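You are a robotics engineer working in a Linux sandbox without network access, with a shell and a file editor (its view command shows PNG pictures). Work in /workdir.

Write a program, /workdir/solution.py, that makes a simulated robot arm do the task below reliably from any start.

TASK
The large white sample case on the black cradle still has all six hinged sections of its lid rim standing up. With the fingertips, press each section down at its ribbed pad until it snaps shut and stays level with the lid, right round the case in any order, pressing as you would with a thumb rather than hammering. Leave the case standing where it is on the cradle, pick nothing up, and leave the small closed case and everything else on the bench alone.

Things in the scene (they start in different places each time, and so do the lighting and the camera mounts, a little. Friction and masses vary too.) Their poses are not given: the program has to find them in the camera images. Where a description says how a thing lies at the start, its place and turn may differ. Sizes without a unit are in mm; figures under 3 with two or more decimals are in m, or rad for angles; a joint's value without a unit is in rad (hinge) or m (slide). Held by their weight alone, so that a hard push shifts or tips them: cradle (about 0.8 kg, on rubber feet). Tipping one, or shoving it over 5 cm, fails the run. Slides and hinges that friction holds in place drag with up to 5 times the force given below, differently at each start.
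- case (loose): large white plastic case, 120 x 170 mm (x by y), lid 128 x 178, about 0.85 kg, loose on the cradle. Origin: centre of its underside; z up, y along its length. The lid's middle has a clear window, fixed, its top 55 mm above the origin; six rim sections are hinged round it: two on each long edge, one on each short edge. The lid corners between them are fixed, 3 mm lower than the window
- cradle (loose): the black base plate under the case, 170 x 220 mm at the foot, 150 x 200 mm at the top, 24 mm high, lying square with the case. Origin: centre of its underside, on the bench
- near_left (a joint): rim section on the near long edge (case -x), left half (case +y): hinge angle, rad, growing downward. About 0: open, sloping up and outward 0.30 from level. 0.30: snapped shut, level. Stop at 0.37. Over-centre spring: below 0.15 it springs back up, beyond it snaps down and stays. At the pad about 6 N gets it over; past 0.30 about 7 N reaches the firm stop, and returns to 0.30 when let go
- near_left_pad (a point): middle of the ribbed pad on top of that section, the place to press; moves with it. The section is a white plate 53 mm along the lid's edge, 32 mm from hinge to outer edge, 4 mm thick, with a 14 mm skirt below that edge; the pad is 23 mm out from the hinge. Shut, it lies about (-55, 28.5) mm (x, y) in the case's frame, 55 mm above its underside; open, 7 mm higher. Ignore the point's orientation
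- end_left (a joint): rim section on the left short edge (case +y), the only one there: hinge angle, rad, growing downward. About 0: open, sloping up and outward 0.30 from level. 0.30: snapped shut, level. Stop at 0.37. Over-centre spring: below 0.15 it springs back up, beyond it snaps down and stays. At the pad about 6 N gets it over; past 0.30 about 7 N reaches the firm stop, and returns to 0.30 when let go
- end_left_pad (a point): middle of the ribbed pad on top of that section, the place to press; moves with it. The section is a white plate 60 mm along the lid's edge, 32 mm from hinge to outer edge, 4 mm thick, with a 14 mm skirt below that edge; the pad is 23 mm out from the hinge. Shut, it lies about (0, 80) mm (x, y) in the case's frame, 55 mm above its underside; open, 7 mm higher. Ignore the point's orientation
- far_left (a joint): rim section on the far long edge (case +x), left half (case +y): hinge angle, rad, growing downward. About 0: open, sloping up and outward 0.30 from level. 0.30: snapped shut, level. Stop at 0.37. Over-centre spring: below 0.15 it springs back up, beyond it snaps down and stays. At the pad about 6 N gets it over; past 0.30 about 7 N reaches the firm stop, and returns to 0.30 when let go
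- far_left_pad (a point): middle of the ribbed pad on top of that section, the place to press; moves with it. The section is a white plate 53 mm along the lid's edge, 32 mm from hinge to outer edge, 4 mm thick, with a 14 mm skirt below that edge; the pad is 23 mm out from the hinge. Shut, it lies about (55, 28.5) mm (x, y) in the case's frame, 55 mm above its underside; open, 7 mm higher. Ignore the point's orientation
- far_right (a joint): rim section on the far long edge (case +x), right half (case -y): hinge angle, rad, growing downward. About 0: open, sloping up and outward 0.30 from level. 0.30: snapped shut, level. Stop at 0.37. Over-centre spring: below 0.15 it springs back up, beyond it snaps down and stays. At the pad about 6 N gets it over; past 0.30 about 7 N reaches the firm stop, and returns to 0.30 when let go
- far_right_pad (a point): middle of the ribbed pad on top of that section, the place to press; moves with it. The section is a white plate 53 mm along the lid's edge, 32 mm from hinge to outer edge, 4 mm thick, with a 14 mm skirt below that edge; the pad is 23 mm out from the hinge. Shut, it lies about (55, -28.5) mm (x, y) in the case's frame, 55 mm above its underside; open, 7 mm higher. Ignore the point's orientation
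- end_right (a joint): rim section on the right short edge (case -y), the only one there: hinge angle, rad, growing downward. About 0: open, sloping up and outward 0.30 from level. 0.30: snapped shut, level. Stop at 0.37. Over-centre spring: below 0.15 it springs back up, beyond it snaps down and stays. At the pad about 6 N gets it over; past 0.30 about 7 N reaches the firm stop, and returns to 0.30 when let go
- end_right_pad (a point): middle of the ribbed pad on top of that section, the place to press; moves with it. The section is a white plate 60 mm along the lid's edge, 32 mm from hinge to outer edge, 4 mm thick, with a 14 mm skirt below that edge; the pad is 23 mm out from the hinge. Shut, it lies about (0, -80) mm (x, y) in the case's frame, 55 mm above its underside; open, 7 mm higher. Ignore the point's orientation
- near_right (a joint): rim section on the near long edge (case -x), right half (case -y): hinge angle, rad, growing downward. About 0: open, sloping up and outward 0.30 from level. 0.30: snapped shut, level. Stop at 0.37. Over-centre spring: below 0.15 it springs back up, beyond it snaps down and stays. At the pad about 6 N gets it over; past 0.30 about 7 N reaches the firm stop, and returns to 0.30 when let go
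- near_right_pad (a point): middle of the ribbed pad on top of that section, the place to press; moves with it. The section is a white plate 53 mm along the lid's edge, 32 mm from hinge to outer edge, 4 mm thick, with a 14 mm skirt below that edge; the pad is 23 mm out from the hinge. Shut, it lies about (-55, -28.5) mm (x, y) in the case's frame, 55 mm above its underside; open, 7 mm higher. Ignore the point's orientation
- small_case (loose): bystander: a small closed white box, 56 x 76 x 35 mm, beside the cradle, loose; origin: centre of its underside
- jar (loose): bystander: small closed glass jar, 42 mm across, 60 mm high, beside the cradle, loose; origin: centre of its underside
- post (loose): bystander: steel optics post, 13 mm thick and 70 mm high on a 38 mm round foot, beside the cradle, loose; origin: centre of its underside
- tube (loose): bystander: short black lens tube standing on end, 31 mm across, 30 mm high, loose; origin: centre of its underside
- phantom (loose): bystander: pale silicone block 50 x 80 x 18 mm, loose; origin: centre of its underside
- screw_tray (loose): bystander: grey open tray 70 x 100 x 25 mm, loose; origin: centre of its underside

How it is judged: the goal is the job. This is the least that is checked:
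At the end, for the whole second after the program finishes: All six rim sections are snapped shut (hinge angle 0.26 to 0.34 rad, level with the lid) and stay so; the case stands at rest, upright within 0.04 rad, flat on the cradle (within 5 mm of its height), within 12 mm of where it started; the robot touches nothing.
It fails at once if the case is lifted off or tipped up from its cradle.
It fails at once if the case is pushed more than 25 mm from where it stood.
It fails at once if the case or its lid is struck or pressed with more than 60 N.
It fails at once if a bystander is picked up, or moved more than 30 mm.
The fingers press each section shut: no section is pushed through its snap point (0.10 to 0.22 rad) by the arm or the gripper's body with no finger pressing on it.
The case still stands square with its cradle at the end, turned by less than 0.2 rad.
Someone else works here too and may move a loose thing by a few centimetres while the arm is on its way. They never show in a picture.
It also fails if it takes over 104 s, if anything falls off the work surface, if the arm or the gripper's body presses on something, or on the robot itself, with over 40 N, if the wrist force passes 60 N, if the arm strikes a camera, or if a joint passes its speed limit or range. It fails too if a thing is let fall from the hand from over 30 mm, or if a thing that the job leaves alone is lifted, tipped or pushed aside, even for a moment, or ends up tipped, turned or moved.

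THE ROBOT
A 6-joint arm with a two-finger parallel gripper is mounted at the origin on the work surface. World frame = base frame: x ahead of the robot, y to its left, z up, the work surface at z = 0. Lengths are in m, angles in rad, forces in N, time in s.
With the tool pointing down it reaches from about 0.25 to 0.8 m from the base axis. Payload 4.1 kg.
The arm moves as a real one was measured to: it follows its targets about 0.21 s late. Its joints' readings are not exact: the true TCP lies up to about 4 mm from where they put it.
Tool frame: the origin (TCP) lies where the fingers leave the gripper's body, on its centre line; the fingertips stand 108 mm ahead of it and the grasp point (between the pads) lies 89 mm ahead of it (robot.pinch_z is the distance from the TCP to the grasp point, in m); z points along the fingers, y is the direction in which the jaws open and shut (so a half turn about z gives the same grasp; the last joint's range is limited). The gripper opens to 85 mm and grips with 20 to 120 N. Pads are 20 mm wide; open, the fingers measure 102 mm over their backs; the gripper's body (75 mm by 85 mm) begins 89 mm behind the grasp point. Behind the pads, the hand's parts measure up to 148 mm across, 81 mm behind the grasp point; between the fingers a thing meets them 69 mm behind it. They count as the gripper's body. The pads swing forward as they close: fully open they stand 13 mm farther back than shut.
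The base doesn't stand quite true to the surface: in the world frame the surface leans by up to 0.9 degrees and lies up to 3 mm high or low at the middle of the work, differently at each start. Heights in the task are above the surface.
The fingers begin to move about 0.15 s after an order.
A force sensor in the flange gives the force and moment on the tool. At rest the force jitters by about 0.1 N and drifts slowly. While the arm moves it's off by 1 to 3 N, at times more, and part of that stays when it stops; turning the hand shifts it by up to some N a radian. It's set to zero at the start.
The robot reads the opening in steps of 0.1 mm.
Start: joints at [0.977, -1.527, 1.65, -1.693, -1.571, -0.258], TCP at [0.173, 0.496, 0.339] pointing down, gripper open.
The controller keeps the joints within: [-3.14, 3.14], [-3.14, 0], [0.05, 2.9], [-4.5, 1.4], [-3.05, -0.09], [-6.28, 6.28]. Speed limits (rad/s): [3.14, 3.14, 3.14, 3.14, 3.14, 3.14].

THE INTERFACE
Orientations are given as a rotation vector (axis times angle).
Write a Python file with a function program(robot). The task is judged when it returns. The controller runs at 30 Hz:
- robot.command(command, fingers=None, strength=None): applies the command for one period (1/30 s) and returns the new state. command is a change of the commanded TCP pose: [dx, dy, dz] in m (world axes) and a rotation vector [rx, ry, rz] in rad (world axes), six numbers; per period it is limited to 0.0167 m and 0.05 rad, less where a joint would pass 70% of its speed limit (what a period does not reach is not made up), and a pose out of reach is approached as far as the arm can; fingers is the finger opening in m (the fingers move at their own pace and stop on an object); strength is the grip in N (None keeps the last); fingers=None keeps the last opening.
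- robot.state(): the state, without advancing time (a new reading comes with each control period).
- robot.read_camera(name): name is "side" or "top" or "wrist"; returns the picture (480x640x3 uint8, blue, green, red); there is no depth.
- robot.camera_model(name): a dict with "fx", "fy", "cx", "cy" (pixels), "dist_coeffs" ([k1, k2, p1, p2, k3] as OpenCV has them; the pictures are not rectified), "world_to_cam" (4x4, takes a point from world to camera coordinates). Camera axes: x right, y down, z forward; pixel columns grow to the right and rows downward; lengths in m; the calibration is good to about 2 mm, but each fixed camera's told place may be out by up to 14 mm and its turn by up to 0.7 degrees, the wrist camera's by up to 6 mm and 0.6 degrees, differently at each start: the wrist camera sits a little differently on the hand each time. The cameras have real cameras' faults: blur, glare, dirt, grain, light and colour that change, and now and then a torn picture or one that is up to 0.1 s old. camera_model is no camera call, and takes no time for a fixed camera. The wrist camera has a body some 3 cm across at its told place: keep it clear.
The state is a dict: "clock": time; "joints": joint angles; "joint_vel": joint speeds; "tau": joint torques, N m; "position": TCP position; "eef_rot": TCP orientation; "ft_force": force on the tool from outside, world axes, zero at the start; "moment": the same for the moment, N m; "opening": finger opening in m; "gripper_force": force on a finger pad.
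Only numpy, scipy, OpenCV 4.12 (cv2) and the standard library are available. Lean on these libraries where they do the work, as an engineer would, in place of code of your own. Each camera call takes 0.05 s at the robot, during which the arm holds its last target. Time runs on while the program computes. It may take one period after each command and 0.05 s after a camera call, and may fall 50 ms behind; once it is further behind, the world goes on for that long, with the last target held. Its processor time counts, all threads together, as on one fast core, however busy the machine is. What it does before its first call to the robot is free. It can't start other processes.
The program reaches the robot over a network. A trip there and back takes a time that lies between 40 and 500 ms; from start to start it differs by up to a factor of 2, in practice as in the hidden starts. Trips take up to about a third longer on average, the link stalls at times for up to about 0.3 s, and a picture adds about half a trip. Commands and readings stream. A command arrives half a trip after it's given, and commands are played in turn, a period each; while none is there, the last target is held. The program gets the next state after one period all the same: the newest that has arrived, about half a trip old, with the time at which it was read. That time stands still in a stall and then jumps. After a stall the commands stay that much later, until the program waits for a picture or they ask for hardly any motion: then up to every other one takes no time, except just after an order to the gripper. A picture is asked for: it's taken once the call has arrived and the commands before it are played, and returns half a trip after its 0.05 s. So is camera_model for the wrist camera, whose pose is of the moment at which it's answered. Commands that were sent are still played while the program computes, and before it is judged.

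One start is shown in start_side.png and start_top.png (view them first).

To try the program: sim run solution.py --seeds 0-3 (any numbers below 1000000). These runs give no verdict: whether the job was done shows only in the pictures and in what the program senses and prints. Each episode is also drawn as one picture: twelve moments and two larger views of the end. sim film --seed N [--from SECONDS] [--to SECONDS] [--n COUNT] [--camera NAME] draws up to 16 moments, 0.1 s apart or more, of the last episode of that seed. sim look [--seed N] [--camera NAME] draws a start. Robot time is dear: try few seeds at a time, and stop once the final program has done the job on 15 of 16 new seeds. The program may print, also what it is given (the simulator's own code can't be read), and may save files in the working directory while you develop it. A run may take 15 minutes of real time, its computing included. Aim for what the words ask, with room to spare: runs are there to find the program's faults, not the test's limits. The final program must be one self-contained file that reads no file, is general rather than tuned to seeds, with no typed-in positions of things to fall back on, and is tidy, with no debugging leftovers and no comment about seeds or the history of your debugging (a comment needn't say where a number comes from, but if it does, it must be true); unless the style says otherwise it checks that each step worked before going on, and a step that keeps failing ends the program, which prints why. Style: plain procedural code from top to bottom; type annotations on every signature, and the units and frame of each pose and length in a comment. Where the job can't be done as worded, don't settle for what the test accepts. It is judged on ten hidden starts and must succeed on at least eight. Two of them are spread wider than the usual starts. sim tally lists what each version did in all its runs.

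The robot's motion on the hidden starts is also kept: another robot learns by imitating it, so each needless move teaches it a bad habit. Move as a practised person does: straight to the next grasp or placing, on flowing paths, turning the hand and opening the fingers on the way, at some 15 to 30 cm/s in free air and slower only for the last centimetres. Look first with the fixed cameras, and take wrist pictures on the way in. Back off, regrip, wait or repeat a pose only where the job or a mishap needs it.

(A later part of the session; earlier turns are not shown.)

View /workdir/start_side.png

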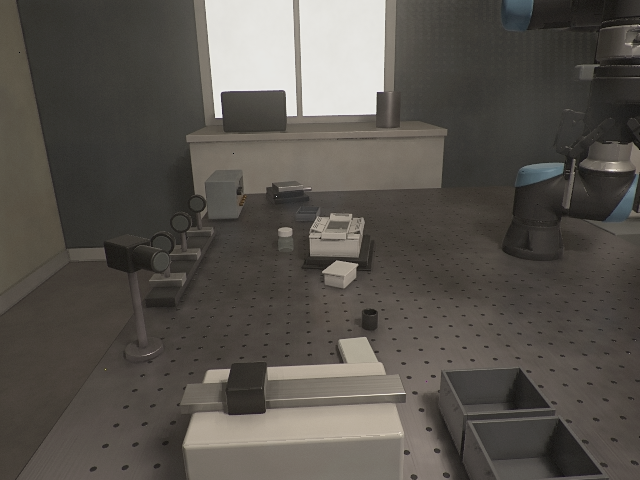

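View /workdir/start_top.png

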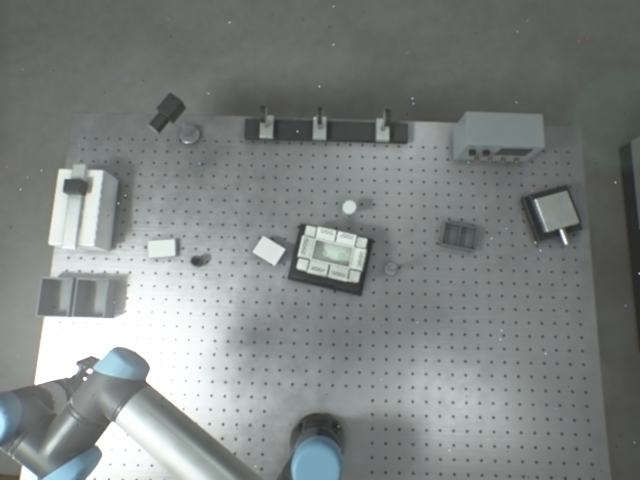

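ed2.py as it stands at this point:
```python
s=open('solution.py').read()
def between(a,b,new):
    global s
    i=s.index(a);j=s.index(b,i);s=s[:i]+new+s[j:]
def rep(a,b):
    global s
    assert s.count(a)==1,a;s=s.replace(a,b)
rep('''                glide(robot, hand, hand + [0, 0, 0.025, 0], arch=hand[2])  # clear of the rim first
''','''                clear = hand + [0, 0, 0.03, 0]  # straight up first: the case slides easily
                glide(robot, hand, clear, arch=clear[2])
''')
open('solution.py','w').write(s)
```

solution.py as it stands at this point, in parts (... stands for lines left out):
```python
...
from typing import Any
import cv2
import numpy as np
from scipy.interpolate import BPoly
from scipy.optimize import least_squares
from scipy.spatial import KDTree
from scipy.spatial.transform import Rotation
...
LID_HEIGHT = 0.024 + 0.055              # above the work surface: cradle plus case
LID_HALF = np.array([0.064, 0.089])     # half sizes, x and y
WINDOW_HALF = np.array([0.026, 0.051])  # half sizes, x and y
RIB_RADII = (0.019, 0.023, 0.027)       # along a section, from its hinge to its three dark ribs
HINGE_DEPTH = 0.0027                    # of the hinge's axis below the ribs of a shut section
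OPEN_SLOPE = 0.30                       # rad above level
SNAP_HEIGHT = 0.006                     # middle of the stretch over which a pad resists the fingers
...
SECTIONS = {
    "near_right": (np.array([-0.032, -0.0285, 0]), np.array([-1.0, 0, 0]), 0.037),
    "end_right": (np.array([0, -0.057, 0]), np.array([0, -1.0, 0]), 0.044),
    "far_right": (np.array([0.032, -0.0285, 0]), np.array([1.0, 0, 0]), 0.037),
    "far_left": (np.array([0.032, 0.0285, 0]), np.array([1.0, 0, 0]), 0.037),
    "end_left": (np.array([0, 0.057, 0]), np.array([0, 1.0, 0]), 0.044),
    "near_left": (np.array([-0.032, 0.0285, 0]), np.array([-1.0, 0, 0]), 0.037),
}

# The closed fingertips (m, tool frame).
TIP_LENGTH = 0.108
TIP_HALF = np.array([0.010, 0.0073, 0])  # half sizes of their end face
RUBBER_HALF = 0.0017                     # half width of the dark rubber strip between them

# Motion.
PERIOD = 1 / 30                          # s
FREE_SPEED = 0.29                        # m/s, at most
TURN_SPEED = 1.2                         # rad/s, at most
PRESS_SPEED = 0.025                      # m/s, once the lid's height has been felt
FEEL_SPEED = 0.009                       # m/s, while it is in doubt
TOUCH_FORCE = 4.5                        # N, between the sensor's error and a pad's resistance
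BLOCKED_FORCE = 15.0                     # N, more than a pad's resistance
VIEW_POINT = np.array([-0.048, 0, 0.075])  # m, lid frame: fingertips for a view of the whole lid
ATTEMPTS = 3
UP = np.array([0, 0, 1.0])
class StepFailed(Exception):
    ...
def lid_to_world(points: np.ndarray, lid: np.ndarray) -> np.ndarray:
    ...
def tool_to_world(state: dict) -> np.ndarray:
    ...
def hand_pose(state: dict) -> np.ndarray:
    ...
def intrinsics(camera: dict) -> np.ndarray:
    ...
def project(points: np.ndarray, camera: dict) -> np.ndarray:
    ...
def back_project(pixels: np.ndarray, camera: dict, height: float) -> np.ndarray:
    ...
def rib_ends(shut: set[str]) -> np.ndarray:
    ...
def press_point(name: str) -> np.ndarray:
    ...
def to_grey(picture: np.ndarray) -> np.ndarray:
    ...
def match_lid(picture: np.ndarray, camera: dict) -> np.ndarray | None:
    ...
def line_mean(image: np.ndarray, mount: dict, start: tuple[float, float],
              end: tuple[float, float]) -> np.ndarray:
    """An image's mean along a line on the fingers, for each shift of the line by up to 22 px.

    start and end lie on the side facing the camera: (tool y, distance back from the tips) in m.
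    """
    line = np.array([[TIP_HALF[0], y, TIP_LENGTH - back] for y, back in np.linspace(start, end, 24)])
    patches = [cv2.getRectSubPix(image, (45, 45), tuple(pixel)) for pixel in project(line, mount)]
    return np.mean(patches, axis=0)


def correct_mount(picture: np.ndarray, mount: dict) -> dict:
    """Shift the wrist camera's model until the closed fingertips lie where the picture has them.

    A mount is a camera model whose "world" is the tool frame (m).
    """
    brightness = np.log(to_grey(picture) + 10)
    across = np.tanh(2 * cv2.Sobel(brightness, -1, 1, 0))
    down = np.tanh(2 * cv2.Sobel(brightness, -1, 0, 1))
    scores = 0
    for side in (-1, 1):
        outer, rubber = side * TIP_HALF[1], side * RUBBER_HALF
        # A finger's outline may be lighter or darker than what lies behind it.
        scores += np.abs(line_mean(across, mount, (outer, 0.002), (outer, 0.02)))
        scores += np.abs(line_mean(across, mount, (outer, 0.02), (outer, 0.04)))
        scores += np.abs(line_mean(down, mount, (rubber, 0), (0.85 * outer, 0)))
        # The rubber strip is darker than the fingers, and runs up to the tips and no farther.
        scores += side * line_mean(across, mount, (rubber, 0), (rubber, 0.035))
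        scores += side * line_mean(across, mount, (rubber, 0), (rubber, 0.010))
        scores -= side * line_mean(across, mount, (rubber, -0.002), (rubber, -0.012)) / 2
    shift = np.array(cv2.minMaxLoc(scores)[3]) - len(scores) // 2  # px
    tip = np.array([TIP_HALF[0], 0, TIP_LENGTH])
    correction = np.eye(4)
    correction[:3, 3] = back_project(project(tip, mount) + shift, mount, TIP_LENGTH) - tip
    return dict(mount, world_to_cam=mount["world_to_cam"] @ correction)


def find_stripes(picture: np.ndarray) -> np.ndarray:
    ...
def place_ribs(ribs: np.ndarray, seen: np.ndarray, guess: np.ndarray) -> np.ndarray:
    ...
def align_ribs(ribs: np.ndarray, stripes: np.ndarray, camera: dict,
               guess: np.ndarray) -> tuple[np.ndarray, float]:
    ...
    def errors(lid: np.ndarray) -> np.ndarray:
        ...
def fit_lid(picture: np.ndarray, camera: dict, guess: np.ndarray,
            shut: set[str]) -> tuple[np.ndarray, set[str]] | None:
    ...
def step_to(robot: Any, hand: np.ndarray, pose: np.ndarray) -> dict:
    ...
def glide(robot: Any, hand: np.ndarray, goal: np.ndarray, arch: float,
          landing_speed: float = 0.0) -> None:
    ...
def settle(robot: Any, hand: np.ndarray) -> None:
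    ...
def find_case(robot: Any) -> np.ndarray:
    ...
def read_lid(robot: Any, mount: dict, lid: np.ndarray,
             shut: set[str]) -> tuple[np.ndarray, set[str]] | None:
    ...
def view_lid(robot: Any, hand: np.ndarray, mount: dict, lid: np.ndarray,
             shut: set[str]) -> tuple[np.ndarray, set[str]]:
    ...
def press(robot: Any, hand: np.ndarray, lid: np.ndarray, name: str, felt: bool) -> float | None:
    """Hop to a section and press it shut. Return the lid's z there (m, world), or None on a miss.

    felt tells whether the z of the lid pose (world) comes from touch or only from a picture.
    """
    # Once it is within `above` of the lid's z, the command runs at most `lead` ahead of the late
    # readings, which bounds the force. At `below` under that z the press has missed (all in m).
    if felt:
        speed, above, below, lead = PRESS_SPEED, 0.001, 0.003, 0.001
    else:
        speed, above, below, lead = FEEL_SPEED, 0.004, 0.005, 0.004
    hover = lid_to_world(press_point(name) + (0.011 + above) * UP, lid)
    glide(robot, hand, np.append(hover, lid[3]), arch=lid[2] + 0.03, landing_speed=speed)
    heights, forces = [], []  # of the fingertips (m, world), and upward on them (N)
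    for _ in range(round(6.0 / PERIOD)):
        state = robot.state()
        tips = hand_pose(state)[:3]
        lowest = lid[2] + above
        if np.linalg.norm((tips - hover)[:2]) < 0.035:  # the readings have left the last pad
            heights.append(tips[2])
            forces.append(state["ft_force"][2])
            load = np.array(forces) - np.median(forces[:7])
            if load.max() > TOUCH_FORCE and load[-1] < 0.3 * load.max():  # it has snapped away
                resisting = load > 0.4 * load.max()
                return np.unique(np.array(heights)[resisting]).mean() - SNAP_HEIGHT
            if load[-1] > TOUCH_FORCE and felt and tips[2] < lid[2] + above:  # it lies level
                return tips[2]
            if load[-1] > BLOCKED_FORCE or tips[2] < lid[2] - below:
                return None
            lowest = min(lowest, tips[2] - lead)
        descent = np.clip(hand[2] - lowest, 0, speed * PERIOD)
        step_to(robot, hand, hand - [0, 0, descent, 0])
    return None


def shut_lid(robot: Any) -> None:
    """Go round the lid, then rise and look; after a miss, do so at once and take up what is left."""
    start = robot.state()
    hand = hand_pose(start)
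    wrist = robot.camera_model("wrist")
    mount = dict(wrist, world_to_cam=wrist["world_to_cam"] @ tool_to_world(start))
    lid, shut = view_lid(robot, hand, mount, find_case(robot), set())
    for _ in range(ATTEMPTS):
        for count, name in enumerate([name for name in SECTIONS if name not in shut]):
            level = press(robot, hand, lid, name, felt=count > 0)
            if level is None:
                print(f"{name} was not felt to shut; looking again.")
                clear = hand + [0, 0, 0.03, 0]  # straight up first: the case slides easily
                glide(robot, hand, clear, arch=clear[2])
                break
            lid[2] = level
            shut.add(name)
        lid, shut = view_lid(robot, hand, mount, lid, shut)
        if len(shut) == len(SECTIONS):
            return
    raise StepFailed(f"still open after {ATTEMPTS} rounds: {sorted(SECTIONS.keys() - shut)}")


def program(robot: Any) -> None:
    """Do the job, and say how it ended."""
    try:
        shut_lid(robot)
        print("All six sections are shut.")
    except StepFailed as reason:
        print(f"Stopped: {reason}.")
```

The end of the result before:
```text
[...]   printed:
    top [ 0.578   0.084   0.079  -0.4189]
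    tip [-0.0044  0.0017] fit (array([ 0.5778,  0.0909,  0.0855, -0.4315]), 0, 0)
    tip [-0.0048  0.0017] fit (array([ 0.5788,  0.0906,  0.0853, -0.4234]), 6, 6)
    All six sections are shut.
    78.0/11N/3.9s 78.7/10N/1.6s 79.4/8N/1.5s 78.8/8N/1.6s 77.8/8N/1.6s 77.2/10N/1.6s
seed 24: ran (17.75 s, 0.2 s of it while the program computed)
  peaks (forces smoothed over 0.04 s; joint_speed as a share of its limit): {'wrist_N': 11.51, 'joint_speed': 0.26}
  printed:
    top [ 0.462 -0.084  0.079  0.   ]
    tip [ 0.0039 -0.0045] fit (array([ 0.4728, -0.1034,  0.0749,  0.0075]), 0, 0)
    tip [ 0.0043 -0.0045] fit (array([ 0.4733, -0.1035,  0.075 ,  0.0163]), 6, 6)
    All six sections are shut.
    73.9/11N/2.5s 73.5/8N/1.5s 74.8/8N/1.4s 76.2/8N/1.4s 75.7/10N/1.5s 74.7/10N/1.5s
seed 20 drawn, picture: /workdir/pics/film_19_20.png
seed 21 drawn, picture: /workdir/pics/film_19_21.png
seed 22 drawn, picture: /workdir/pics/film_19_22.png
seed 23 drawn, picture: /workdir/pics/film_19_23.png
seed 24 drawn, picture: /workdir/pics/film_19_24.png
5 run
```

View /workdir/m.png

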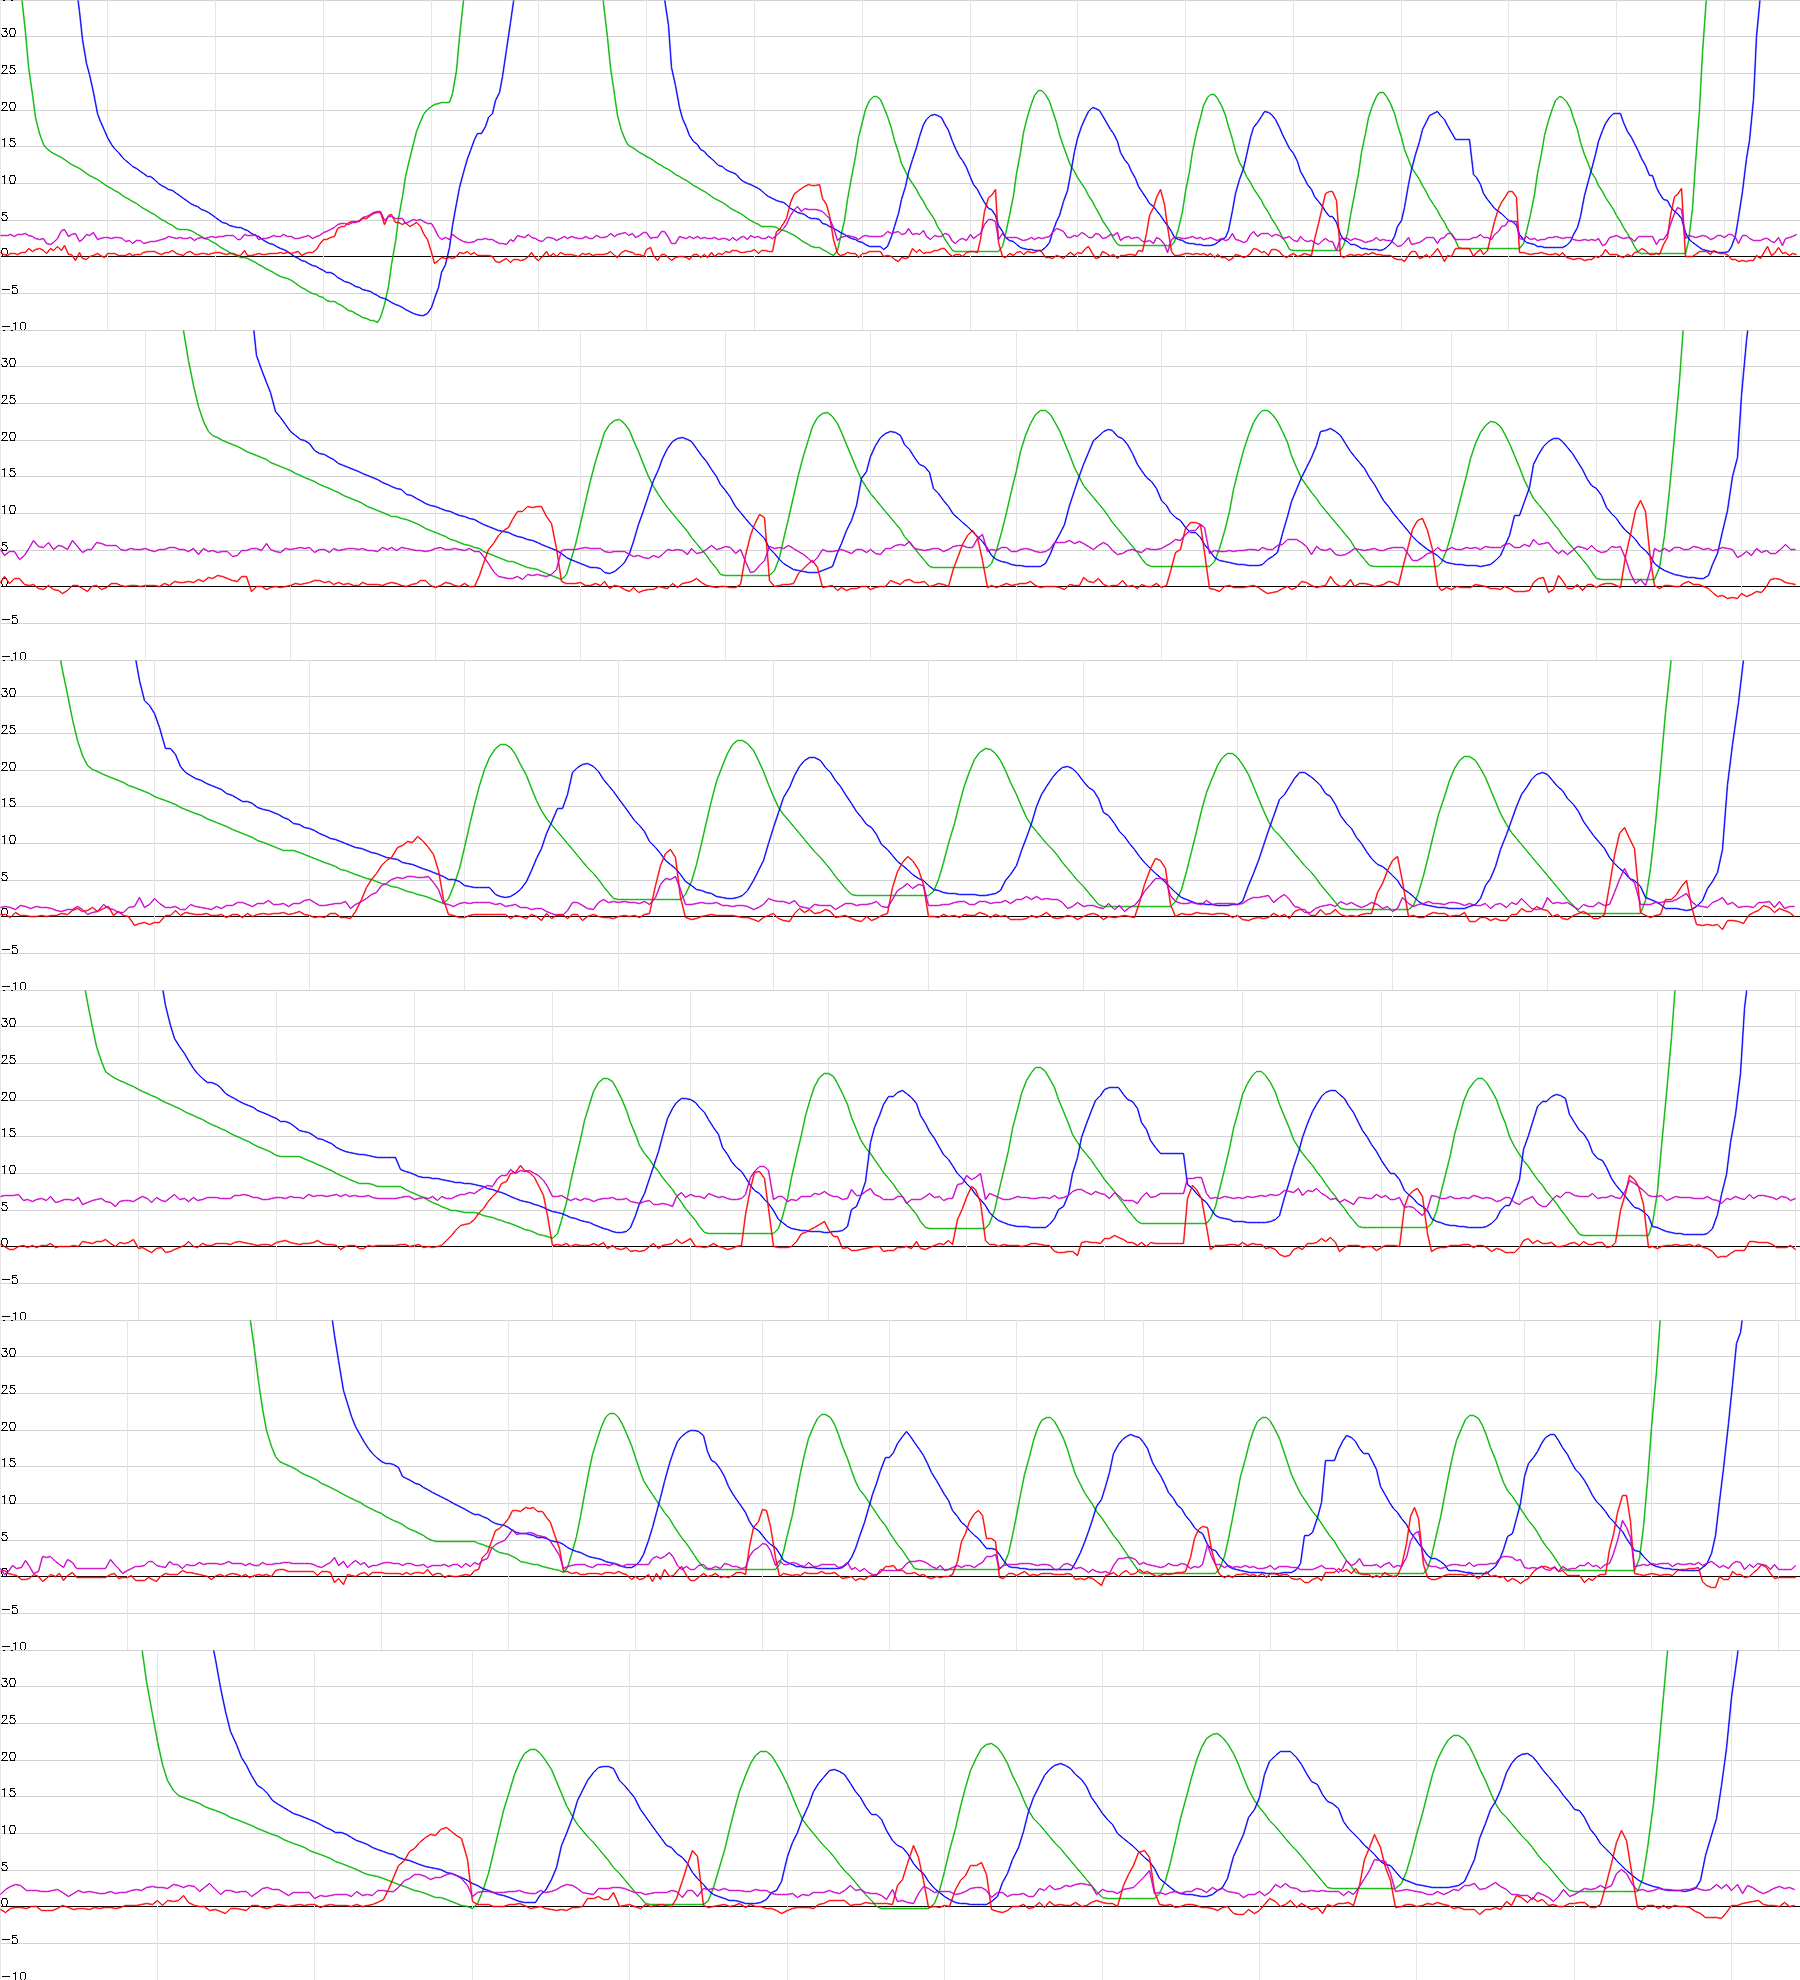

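```bash
cd /workdir; head -7 ed.py > ed2.py; cat >> ed2.py <<'E'
rep('RUBBER_HALF = ','TIP_EDGE = 0.0087                        # x at which the wrist camera sees their outline\nRUBBER_HALF = ')
rep('[[TIP_HALF[0], y,','[[TIP_EDGE, y,')
rep('[TIP_HALF[0], 0, TIP','[TIP_EDGE, 0, TIP')
rep('FEEL_SPEED, 0.004, 0.005, 0.004','FEEL_SPEED, 0.003, 0.007, 0.004')
rep('# Motion.','# Motion and touch.')
rep('''find_case(robot), set())
''','''find_case(robot), set())
    first_seen = lid.copy()
''')
rep('''        if len(shut) == len(SECTIONS):
''','''        if len(shut) == len(SECTIONS):
            dx, dy, _, turn = lid - first_seen  # m and rad, world
            print(f"All six sections are shut. The case has shifted {1000 * np.hypot(dx, dy):.1f} mm"
                  f" and turned {abs(turn):.3f} rad.")
''')
rep('''        print("All six sections are shut.")
''','')
rep('Do the job, and say how it ended.','Do the job, or say why it stopped.')
open('solution.py','w').write(s)
E
python3 ed2.py; sed -n '1,62p;/- motion/,$p' solution.py; sim run solution.py --seeds 100-107
```

```text
"""Press the six hinged rim sections of the sample case shut with the closed fingertips.

The top camera finds the case roughly; a wrist picture on the way in fixes it by the ribs of its
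pads. The fingers then hop round the lid, and each press ends when the section is felt to snap.
A wrist picture on the way out confirms that all six lie level.

Units are m, rad, s and N throughout, and px in pictures. Frames:
  world  the robot's base frame, z up;
  tool   origin at the TCP, z along the fingers, y along the jaws' travel;
  lid    the case's axes, with the origin in the middle of the window's top face.
A "lid pose" is [x, y, z, yaw] of the lid frame in the world. A "hand pose" is [x, y, z, yaw] in
the world: the place of the closed fingertips, pointing down, and the heading of the tool's x axis.
"""
from typing import Any

import cv2
import numpy as np
from scipy.interpolate import BPoly
from scipy.optimize import least_squares
from scipy.spatial import KDTree
from scipy.spatial.transform import Rotation

# The case (m, lid frame unless said otherwise).
LID_HEIGHT = 0.024 + 0.055              # above the work surface: cradle plus case
LID_HALF = np.array([0.064, 0.089])     # half sizes, x and y
WINDOW_HALF = np.array([0.026, 0.051])  # half sizes, x and y
RIB_RADII = (0.019, 0.023, 0.027)       # along a section, from its hinge to its three dark ribs
HINGE_DEPTH = 0.0027                    # of the hinge's axis below the ribs of a shut section
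OPEN_SLOPE = 0.30                       # rad above level
SNAP_HEIGHT = 0.006                     # middle of the stretch over which a pad resists the fingers
# In order round the case: name -> (point over the hinge's middle, outward direction, rib length).
SECTIONS = {
    "near_right": (np.array([-0.032, -0.0285, 0]), np.array([-1.0, 0, 0]), 0.037),
    "end_right": (np.array([0, -0.057, 0]), np.array([0, -1.0, 0]), 0.044),
    "far_right": (np.array([0.032, -0.0285, 0]), np.array([1.0, 0, 0]), 0.037),
    "far_left": (np.array([0.032, 0.0285, 0]), np.array([1.0, 0, 0]), 0.037),
    "end_left": (np.array([0, 0.057, 0]), np.array([0, 1.0, 0]), 0.044),
    "near_left": (np.array([-0.032, 0.0285, 0]), np.array([-1.0, 0, 0]), 0.037),
}

# The closed fingertips (m, tool frame).
TIP_LENGTH = 0.108
TIP_HALF = np.array([0.010, 0.0073, 0])  # half sizes of their end face
TIP_EDGE = 0.0087                        # x at which the wrist camera sees their outline
RUBBER_HALF = 0.0017                     # half width of the dark rubber strip between them

# Motion and touch.
PERIOD = 1 / 30                          # s
FREE_SPEED = 0.29                        # m/s, at most
TURN_SPEED = 1.2                         # rad/s, at most
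PRESS_SPEED = 0.025                      # m/s, once the lid's height has been felt
FEEL_SPEED = 0.009                       # m/s, while it is in doubt
TOUCH_FORCE = 4.5                        # N, between the sensor's error and a pad's resistance
BLOCKED_FORCE = 15.0                     # N, more than a pad's resistance
VIEW_POINT = np.array([-0.048, 0, 0.075])  # m, lid frame: fingertips for a view of the whole lid
ATTEMPTS = 3

UP = np.array([0, 0, 1.0])


class StepFailed(Exception):
    """A step did not work, and trying it again did not help."""
# ---------------------------------------------------------------- motion

def step_to(robot: Any, hand: np.ndarray, pose: np.ndarray) -> dict:
    """Command a hand pose (world) for one period. hand, the commanded pose, is kept up to date."""
    dx, dy, dz, turn = pose - hand
    hand[:] = pose
    return robot.command([dx, dy, dz, 0, 0, turn], fingers=0.0)


def glide(robot: Any, hand: np.ndarray, goal: np.ndarray, arch: float,
          landing_speed: float = 0.0) -> None:
    """Go to the hand pose goal (world) on one smooth curve.

    The curve is drawn up towards z = arch (m, world) wherever it would run lower, and ends
    moving down at landing_speed (m/s).
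    """
    knots = np.array([hand, hand, hand, goal, goal, goal])
    if np.linalg.norm((goal - hand)[:3]) > 0.2:  # on a long way, keep an even speed
        knots[2:4] = np.linspace(hand, goal, 4)[1:3]
    knots[2:4, 2] = np.maximum(knots[2:4, 2], arch)
    rates = BPoly(knots[:, None], [0, 1]).derivative()(np.linspace(0, 1, 21))
    duration = max(np.linalg.norm(rates[:, :3], axis=1).max() / FREE_SPEED,
                   np.abs(rates[:, 3]).max() / TURN_SPEED, 0.65)
    knots[4, 2] += landing_speed * duration / 5
    times = np.linspace(0, 1, round(duration / PERIOD) + 1)[1:]
    for pose in BPoly(knots[:, None], [0, 1])(times):
        step_to(robot, hand, pose)


def settle(robot: Any, hand: np.ndarray) -> None:
    """Let the arm catch up with the commanded hand pose (world), its fingers closed."""
    for _ in range(round(3.0 / PERIOD)):
        state = step_to(robot, hand, hand)
        if np.linalg.norm((hand_pose(state) - hand)[:3]) < 0.006 and state["opening"] < 0.002:
            return
    raise StepFailed("the arm did not reach the viewing pose with its fingers closed")


# ---------------------------------------------------------------- the steps of the job

def find_case(robot: Any) -> np.ndarray:
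    """Rough lid pose (world) from the top camera."""
    for _ in range(ATTEMPTS):
        lid = match_lid(robot.read_camera("top"), robot.camera_model("top"))
        if lid is not None:
            return lid
    raise StepFailed("the top camera does not show the case")


def read_lid(robot: Any, mount: dict, lid: np.ndarray,
             shut: set[str]) -> tuple[np.ndarray, set[str]] | None:
    """Take a wrist picture; return the lid pose (world) and the shut sections in it, or None."""
    picture = robot.read_camera("wrist")
    world_to_tool = np.linalg.inv(tool_to_world(robot.state()))
    mount = correct_mount(picture, mount)
    camera = dict(mount, world_to_cam=mount["world_to_cam"] @ world_to_tool)
    for rise in (0.0, 0.008, -0.008):  # m; a start at the wrong height can mix up the ribs
        seen = fit_lid(picture, camera, lid + [0, 0, rise, 0], shut)
        if seen is not None:
            return seen
    return None


def view_lid(robot: Any, hand: np.ndarray, mount: dict, lid: np.ndarray,
             shut: set[str]) -> tuple[np.ndarray, set[str]]:
    """Go over the case's near edge; return the lid pose (world) and the shut sections seen there.

    lid and shut are what is expected. A look that fails twice is repeated from higher up.
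    """
    for attempt in range(ATTEMPTS):
        spot = lid_to_world(VIEW_POINT + 0.04 * attempt * UP, lid)
        glide(robot, hand, np.append(spot, lid[3]), arch=spot[2])
        settle(robot, hand)
        seen = read_lid(robot, mount, lid, shut) or read_lid(robot, mount, lid, shut)
        if seen is not None:
            return seen
    raise StepFailed("the wrist camera does not show the ribbed pads")


def press(robot: Any, hand: np.ndarray, lid: np.ndarray, name: str, felt: bool) -> float | None:
    """Hop to a section and press it shut. Return the lid's z there (m, world), or None on a miss.

    felt tells whether the z of the lid pose (world) comes from touch or only from a picture.
    """
    # Once it is within `above` of the lid's z, the command runs at most `lead` ahead of the late
    # readings, which bounds the force. At `below` under that z the press has missed (all in m).
    if felt:
        speed, above, below, lead = PRESS_SPEED, 0.001, 0.003, 0.001
    else:
        speed, above, below, lead = FEEL_SPEED, 0.003, 0.007, 0.004
    hover = lid_to_world(press_point(name) + (0.011 + above) * UP, lid)
    glide(robot, hand, np.append(hover, lid[3]), arch=lid[2] + 0.03, landing_speed=speed)
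    heights, forces = [], []  # of the fingertips (m, world), and upward on them (N)
    for _ in range(round(6.0 / PERIOD)):
        state = robot.state()
        tips = hand_pose(state)[:3]
        lowest = lid[2] + above
        if np.linalg.norm((tips - hover)[:2]) < 0.035:  # the readings have left the last pad
            heights.append(tips[2])
            forces.append(state["ft_force"][2])
            load = np.array(forces) - np.median(forces[:7])
            if load.max() > TOUCH_FORCE and load[-1] < 0.3 * load.max():  # it has snapped away
                resisting = load > 0.4 * load.max()
                return np.unique(np.array(heights)[resisting]).mean() - SNAP_HEIGHT
            if load[-1] > TOUCH_FORCE and felt and tips[2] < lid[2] + above:  # it lies level
                return tips[2]
            if load[-1] > BLOCKED_FORCE or tips[2] < lid[2] - below:
                return None
            lowest = min(lowest, tips[2] - lead)
        descent = np.clip(hand[2] - lowest, 0, speed * PERIOD)
        step_to(robot, hand, hand - [0, 0, descent, 0])
    return None


def shut_lid(robot: Any) -> None:
    """Go round the lid, then rise and look; after a miss, do so at once and take up what is left."""
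    start = robot.state()
    hand = hand_pose(start)
    wrist = robot.camera_model("wrist")
    mount = dict(wrist, world_to_cam=wrist["world_to_cam"] @ tool_to_world(start))
    lid, shut = view_lid(robot, hand, mount, find_case(robot), set())
    first_seen = lid.copy()
    for _ in range(ATTEMPTS):
        for count, name in enumerate([name for name in SECTIONS if name not in shut]):
            level = press(robot, hand, lid, name, felt=count > 0)
            if level is None:
                print(f"{name} was not felt to shut; looking again.")
                clear = hand + [0, 0, 0.03, 0]  # straight up first: the case slides easily
                glide(robot, hand, clear, arch=clear[2])
                break
            lid[2] = level
            shut.add(name)
        lid, shut = view_lid(robot, hand, mount, lid, shut)
        if len(shut) == len(SECTIONS):
            dx, dy, _, turn = lid - first_seen  # m and rad, world
            print(f"All six sections are shut. The case has shifted {1000 * np.hypot(dx, dy):.1f} mm"
                  f" and turned {abs(turn):.3f} rad.")
            return
    raise StepFailed(f"still open after {ATTEMPTS} rounds: {sorted(SECTIONS.keys() - shut)}")


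def program(robot: Any) -> None:
    """Do the job, or say why it stopped."""
    try:
        shut_lid(robot)
    except StepFailed as reason:
        print(f"Stopped: {reason}.")
seed 100: ran (18.49 s, 0.27 s of it while the program computed)
  peaks (forces smoothed over 0.04 s; joint_speed as a share of its limit): {'wrist_N': 10.46, 'joint_speed': 0.2}
  printed:
    All six sections are shut. The case has shifted 0.6 mm and turned 0.012 rad.
seed 101: ran (21.02 s, 0.2 s of it while the program computed)
  peaks (forces smoothed over 0.04 s; joint_speed as a share of its limit): {'wrist_N': 9.88, 'joint_speed': 0.23}
  printed:
    All six sections are shut. The case has shifted 0.8 mm and turned 0.008 rad.
seed 102: ran (19.89 s, 0.2 s of it while the program computed)
  peaks (forces smoothed over 0.04 s; joint_speed as a share of its limit): {'wrist_N': 9.29, 'joint_speed': 0.2}
  printed:
    All six sections are shut. The case has shifted 0.9 mm and turned 0.008 rad.
seed 103: ran (18.77 s, 0.19 s of it while the program computed)
  peaks (forces smoothed over 0.04 s; joint_speed as a share of its limit): {'wrist_N': 10.04, 'joint_speed': 0.22}
  printed:
    All six sections are shut. The case has shifted 1.6 mm and turned 0.007 rad.
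seed 104: ran (18.93 s, 0.25 s of it while the program computed)
  peaks (forces smoothed over 0.04 s; joint_speed as a share of its limit): {'wrist_N': 10.64, 'joint_speed': 0.22}
  printed:
    All six sections are shut. The case has shifted 1.3 mm and turned 0.006 rad.
seed 105: ran (18.31 s, 0.18 s of it while the program computed)
  peaks (forces smoothed over 0.04 s; joint_speed as a share of its limit): {'wrist_N': 10.94, 'joint_speed': 0.2}
  printed:
    All six sections are shut. The case has shifted 0.3 mm and turned 0.005 rad.
seed 106: ran (18.91 s, 0.2 s of it while the program computed)
  peaks (forces smoothed over 0.04 s; joint_speed as a share of its limit): {'wrist_N': 10.42, 'joint_speed': 0.22}
  printed:
    All six sections are shut. The case has shifted 1.2 mm and turned 0.004 rad.
seed 107: ran (18.59 s, 0.21 s of it while the program computed)
  peaks (forces smoothed over 0.04 s; joint_speed as a share of its limit): {'wrist_N': 9.62, 'joint_speed': 0.24}
  printed:
    All six sections are shut. The case has shifted 1.2 mm and turned 0.010 rad.
seed 100 drawn, picture: /workdir/pics/film_27_100.png
seed 101 drawn, picture: /workdir/pics/film_27_101.png
seed 102 drawn, picture: /workdir/pics/film_27_102.png
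seed 103 drawn, picture: /workdir/pics/film_27_103.png
seed 104 drawn, picture: /workdir/pics/film_27_104.png
seed 105 drawn, picture: /workdir/pics/film_27_105.png
seed 106 drawn, picture: /workdir/pics/film_27_106.png
seed 107 drawn, picture: /workdir/pics/film_27_107.png
8 run
```

```bash
cd /workdir; ls pics | grep -q _108 || sim run solution.py --seeds 108-115 | grep -v drawn; sim tally | tail -12; python3 -c "
import cv2,glob,numpy as np
I=[cv2.imread(glob.glob(f'pics/film_*_{s}.png')[0]) for s in range(100,116)]
T=[i[675:1005,70:550] for i in I]
cv2.imwrite('m.png',np.vstack([np.hstack(T[k:k+4]) for k in range(0,16,4)]))
T=[cv2.resize(np.hstack([i[80:190,90:230],i[530:640,990:1130]]),None,fx=1.7,fy=1.7,interpolation=cv2.INTER_CUBIC) for i in I]
cv2.imwrite('m2.png',np.vstack([np.hstack(T[k:k+4]) for k in range(0,16,4)]))"
```

View /workdir/m.png

View /workdir/m2.png

```text
seed 108: ran (19.29 s, 0.31 s of it while the program computed)
  peaks (forces smoothed over 0.04 s; joint_speed as a share of its limit): {'wrist_N': 9.8, 'joint_speed': 0.21}
  printed:
    All six sections are shut. The case has shifted 1.2 mm and turned 0.009 rad.
seed 109: ran (18.53 s, 0.22 s of it while the program computed)
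  peaks (forces smoothed over 0.04 s; joint_speed as a share of its limit): {'wrist_N': 10.74, 'joint_speed': 0.2}
  printed:
    All six sections are shut. The case has shifted 1.2 mm and turned 0.009 rad.
seed 110: ran (19.38 s, 0.21 s of it while the program computed)
  peaks (forces smoothed over 0.04 s; joint_speed as a share of its limit): {'wrist_N': 10.13, 'joint_speed': 0.2}
  printed:
    All six sections are shut. The case has shifted 1.4 mm and turned 0.006 rad.
seed 111: ran (17.94 s, 0.21 s of it while the program computed)
  peaks (forces smoothed over 0.04 s; joint_speed as a share of its limit): {'wrist_N': 9.87, 'joint_speed': 0.26}
  printed:
    All six sections are shut. The case has shifted 0.8 mm and turned 0.010 rad.
seed 112: ran (17.65 s, 0.21 s of it while the program computed)
  peaks (forces smoothed over 0.04 s; joint_speed as a share of its limit): {'wrist_N': 10.54, 'joint_speed': 0.21}
  printed:
    All six sections are shut. The case has shifted 1.2 mm and turned 0.010 rad.
seed 113: ran (17.54 s, 0.21 s of it while the program computed)
  peaks (forces smoothed over 0.04 s; joint_speed as a share of its limit): {'wrist_N': 10.27, 'joint_speed': 0.19}
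  printed:
    All six sections are shut. The case has shifted 0.9 mm and turned 0.006 rad.
seed 114: ran (18.57 s, 0.19 s of it while the program computed)
  peaks (forces smoothed over 0.04 s; joint_speed as a share of its limit): {'wrist_N': 9.57, 'joint_speed': 0.2}
  printed:
    All six sections are shut. The case has shifted 1.2 mm and turned 0.009 rad.
seed 115: ran (18.15 s, 0.19 s of it while the program computed)
  peaks (forces smoothed over 0.04 s; joint_speed as a share of its limit): {'wrist_N': 9.46, 'joint_speed': 0.22}
  printed:
    All six sections are shut. The case has shifted 1.1 mm and turned 0.009 rad.
8 run
version 1, p0.py: 1 runs, on seeds 1; peak wrist force 0 N, highest fall 0 mm, largest shift of a thing to be left alone 0 mm
version 2, p1.py: 3 runs, on seeds 1-3; peak wrist force 1 N, highest fall 0 mm, largest shift of a thing to be left alone 0 mm
version 3, p2.py: 2 runs, on seeds 4-5; peak wrist force 35 N, highest fall 0 mm, largest shift of a thing to be left alone 4 mm
version 4, dev.py: 4 runs, on seeds 6-9; peak wrist force 11 N, highest fall 0 mm, largest shift of a thing to be left alone 2 mm
version 5, devx.py: 1 runs, on seeds 10; peak wrist force 41 N, highest fall 0 mm, largest shift of a thing to be left alone 3 mm
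version 6, devx.py: 1 runs, on seeds 11; peak wrist force 10 N, highest fall 0 mm, largest shift of a thing to be left alone 68 mm
version 7, devx.py: 1 runs, on seeds 12; peak wrist force 23 N, highest fall 0 mm, largest shift of a thing to be left alone 2 mm
version 8, devx.py: 1 runs, on seeds 11; peak wrist force 10 N, highest fall 0 mm, largest shift of a thing to be left alone 3 mm
version 9, dev.py: 5 runs, on seeds 20-24; peak wrist force 12 N, highest fall 0 mm, largest shift of a thing to be left alone 2 mm
version 10, solution.py as it stands: 16 runs, on seeds 100-115; peak wrist force 11 N, highest fall 0 mm, largest shift of a thing to be left alone 2 mm
```

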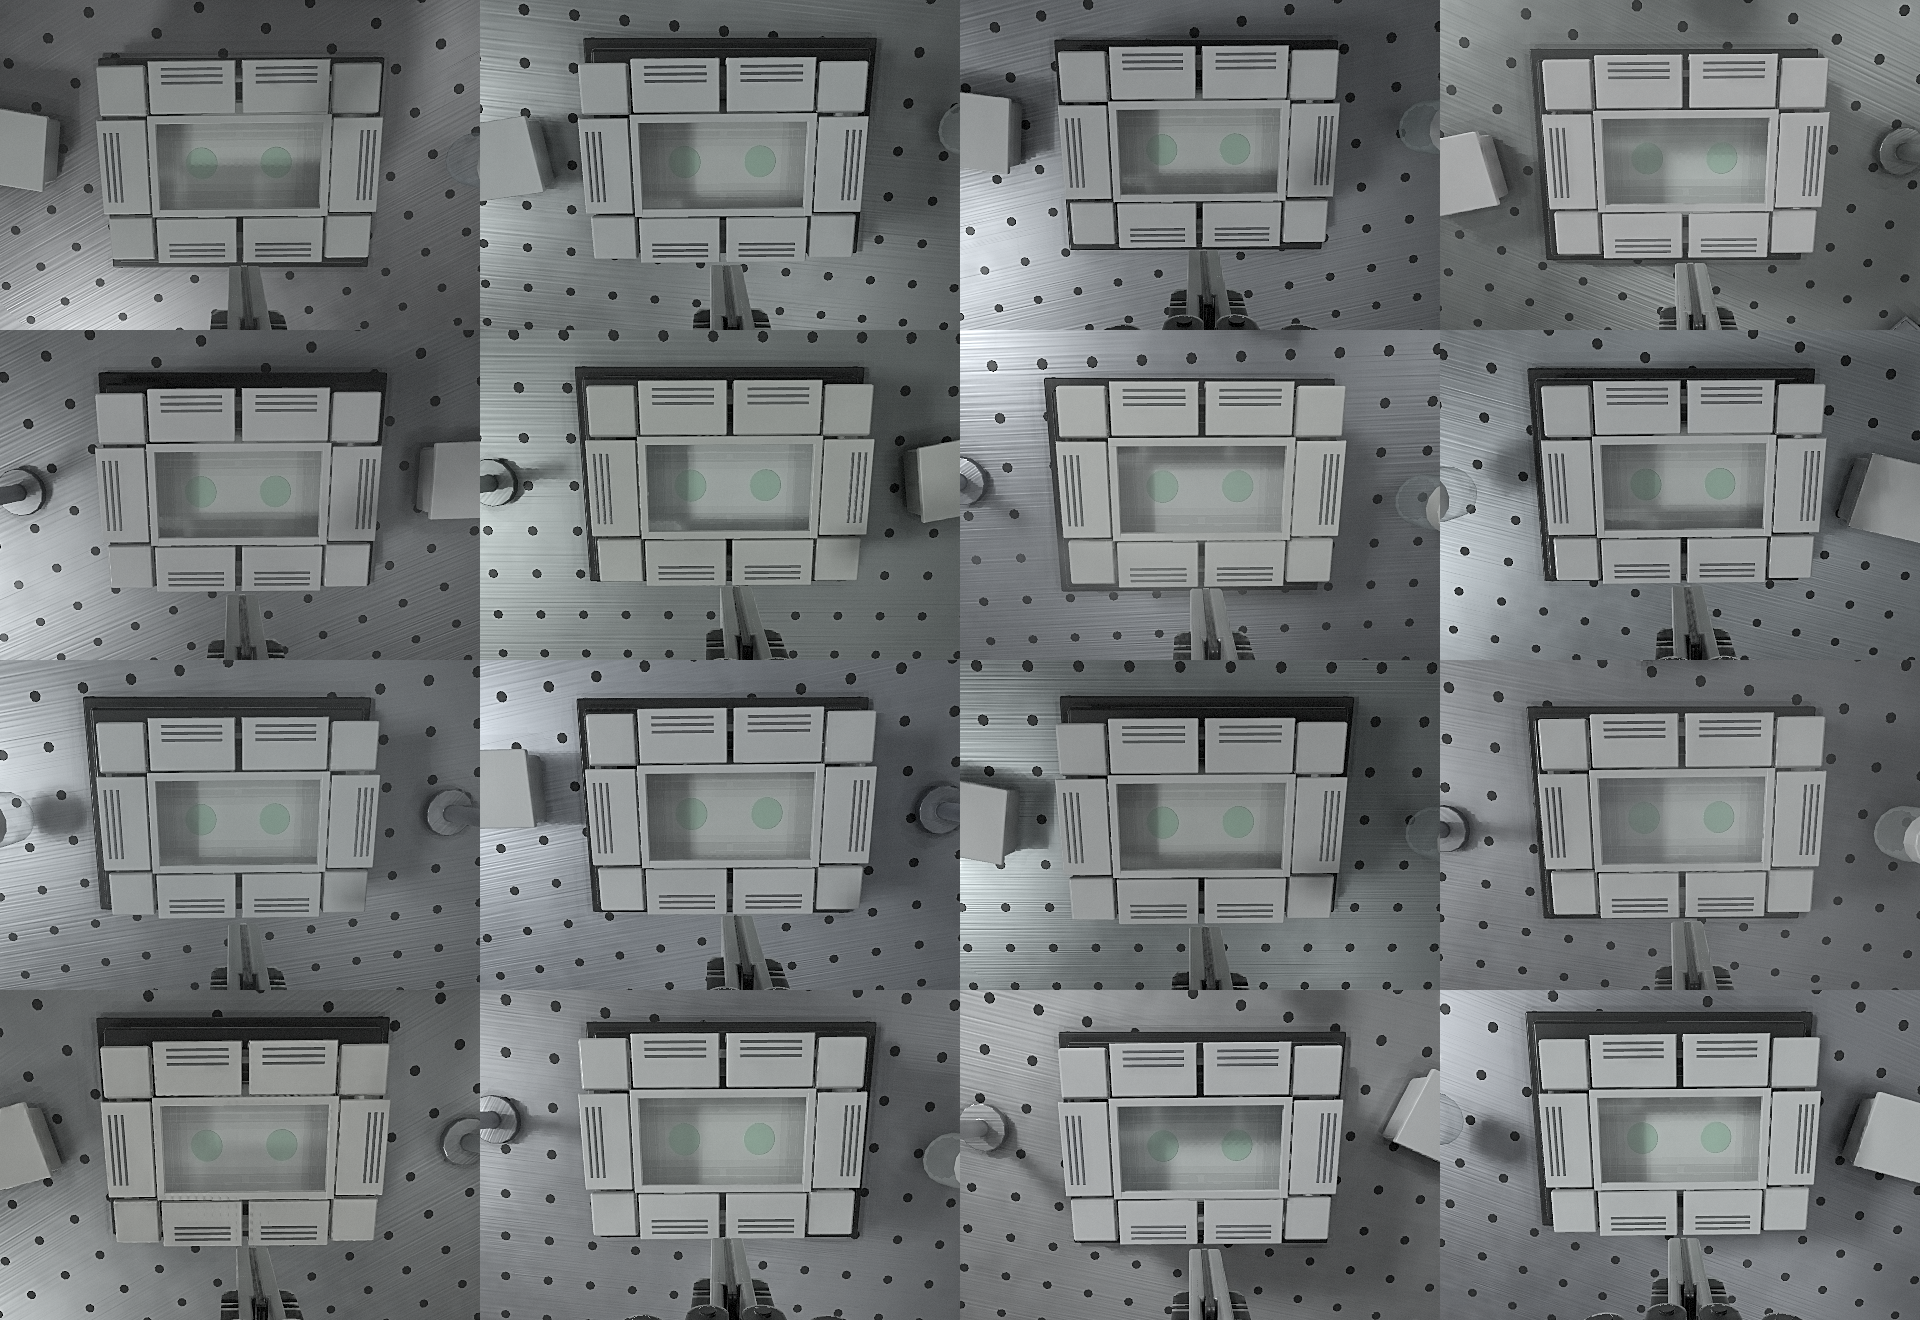

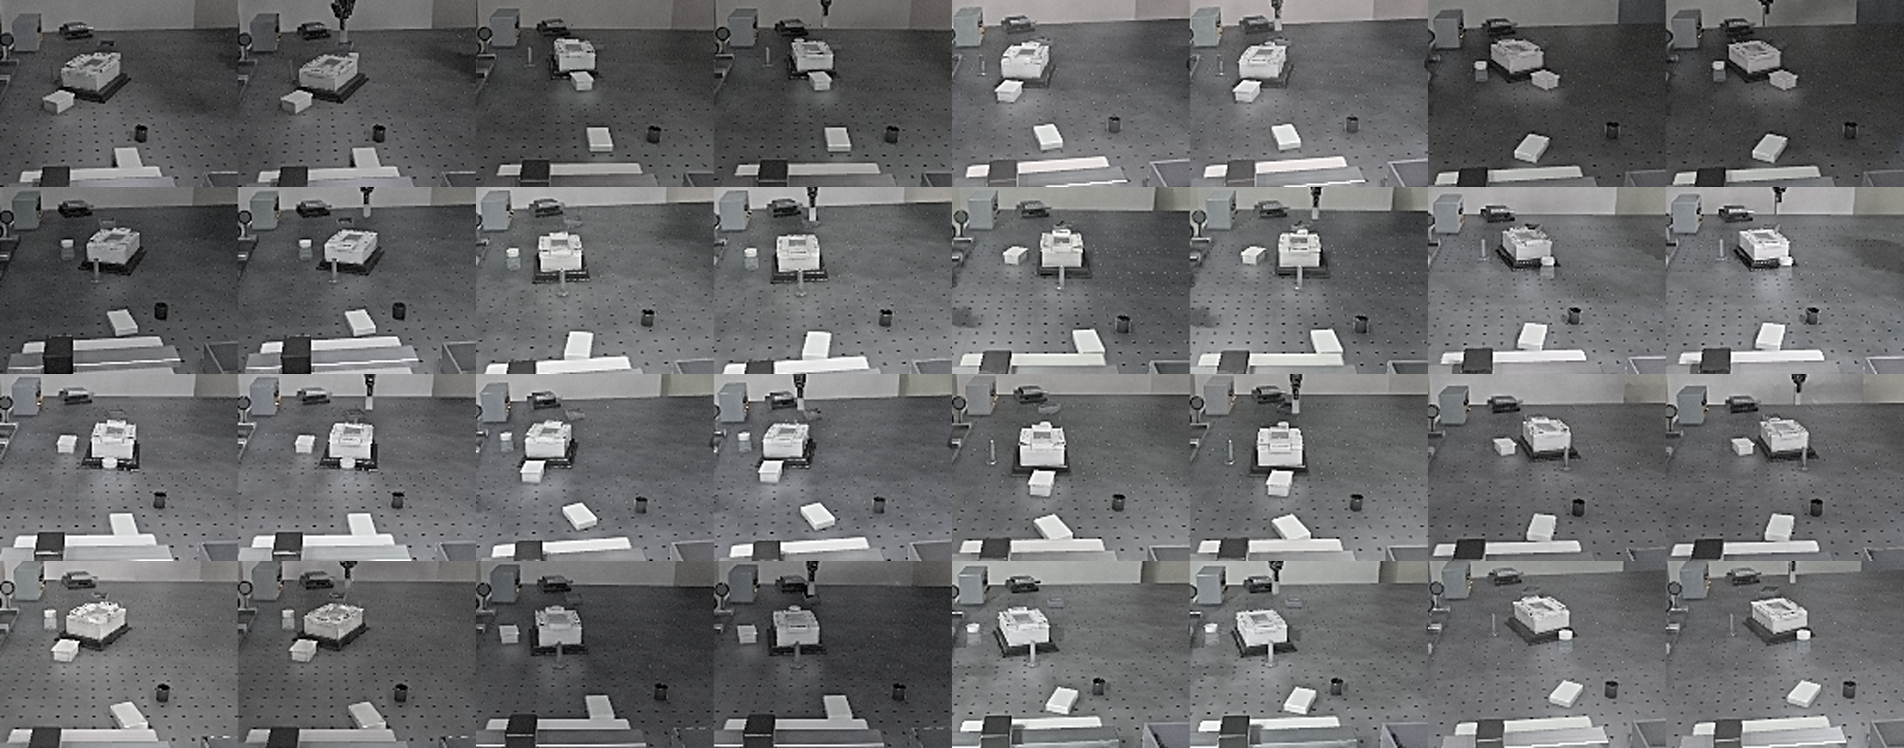

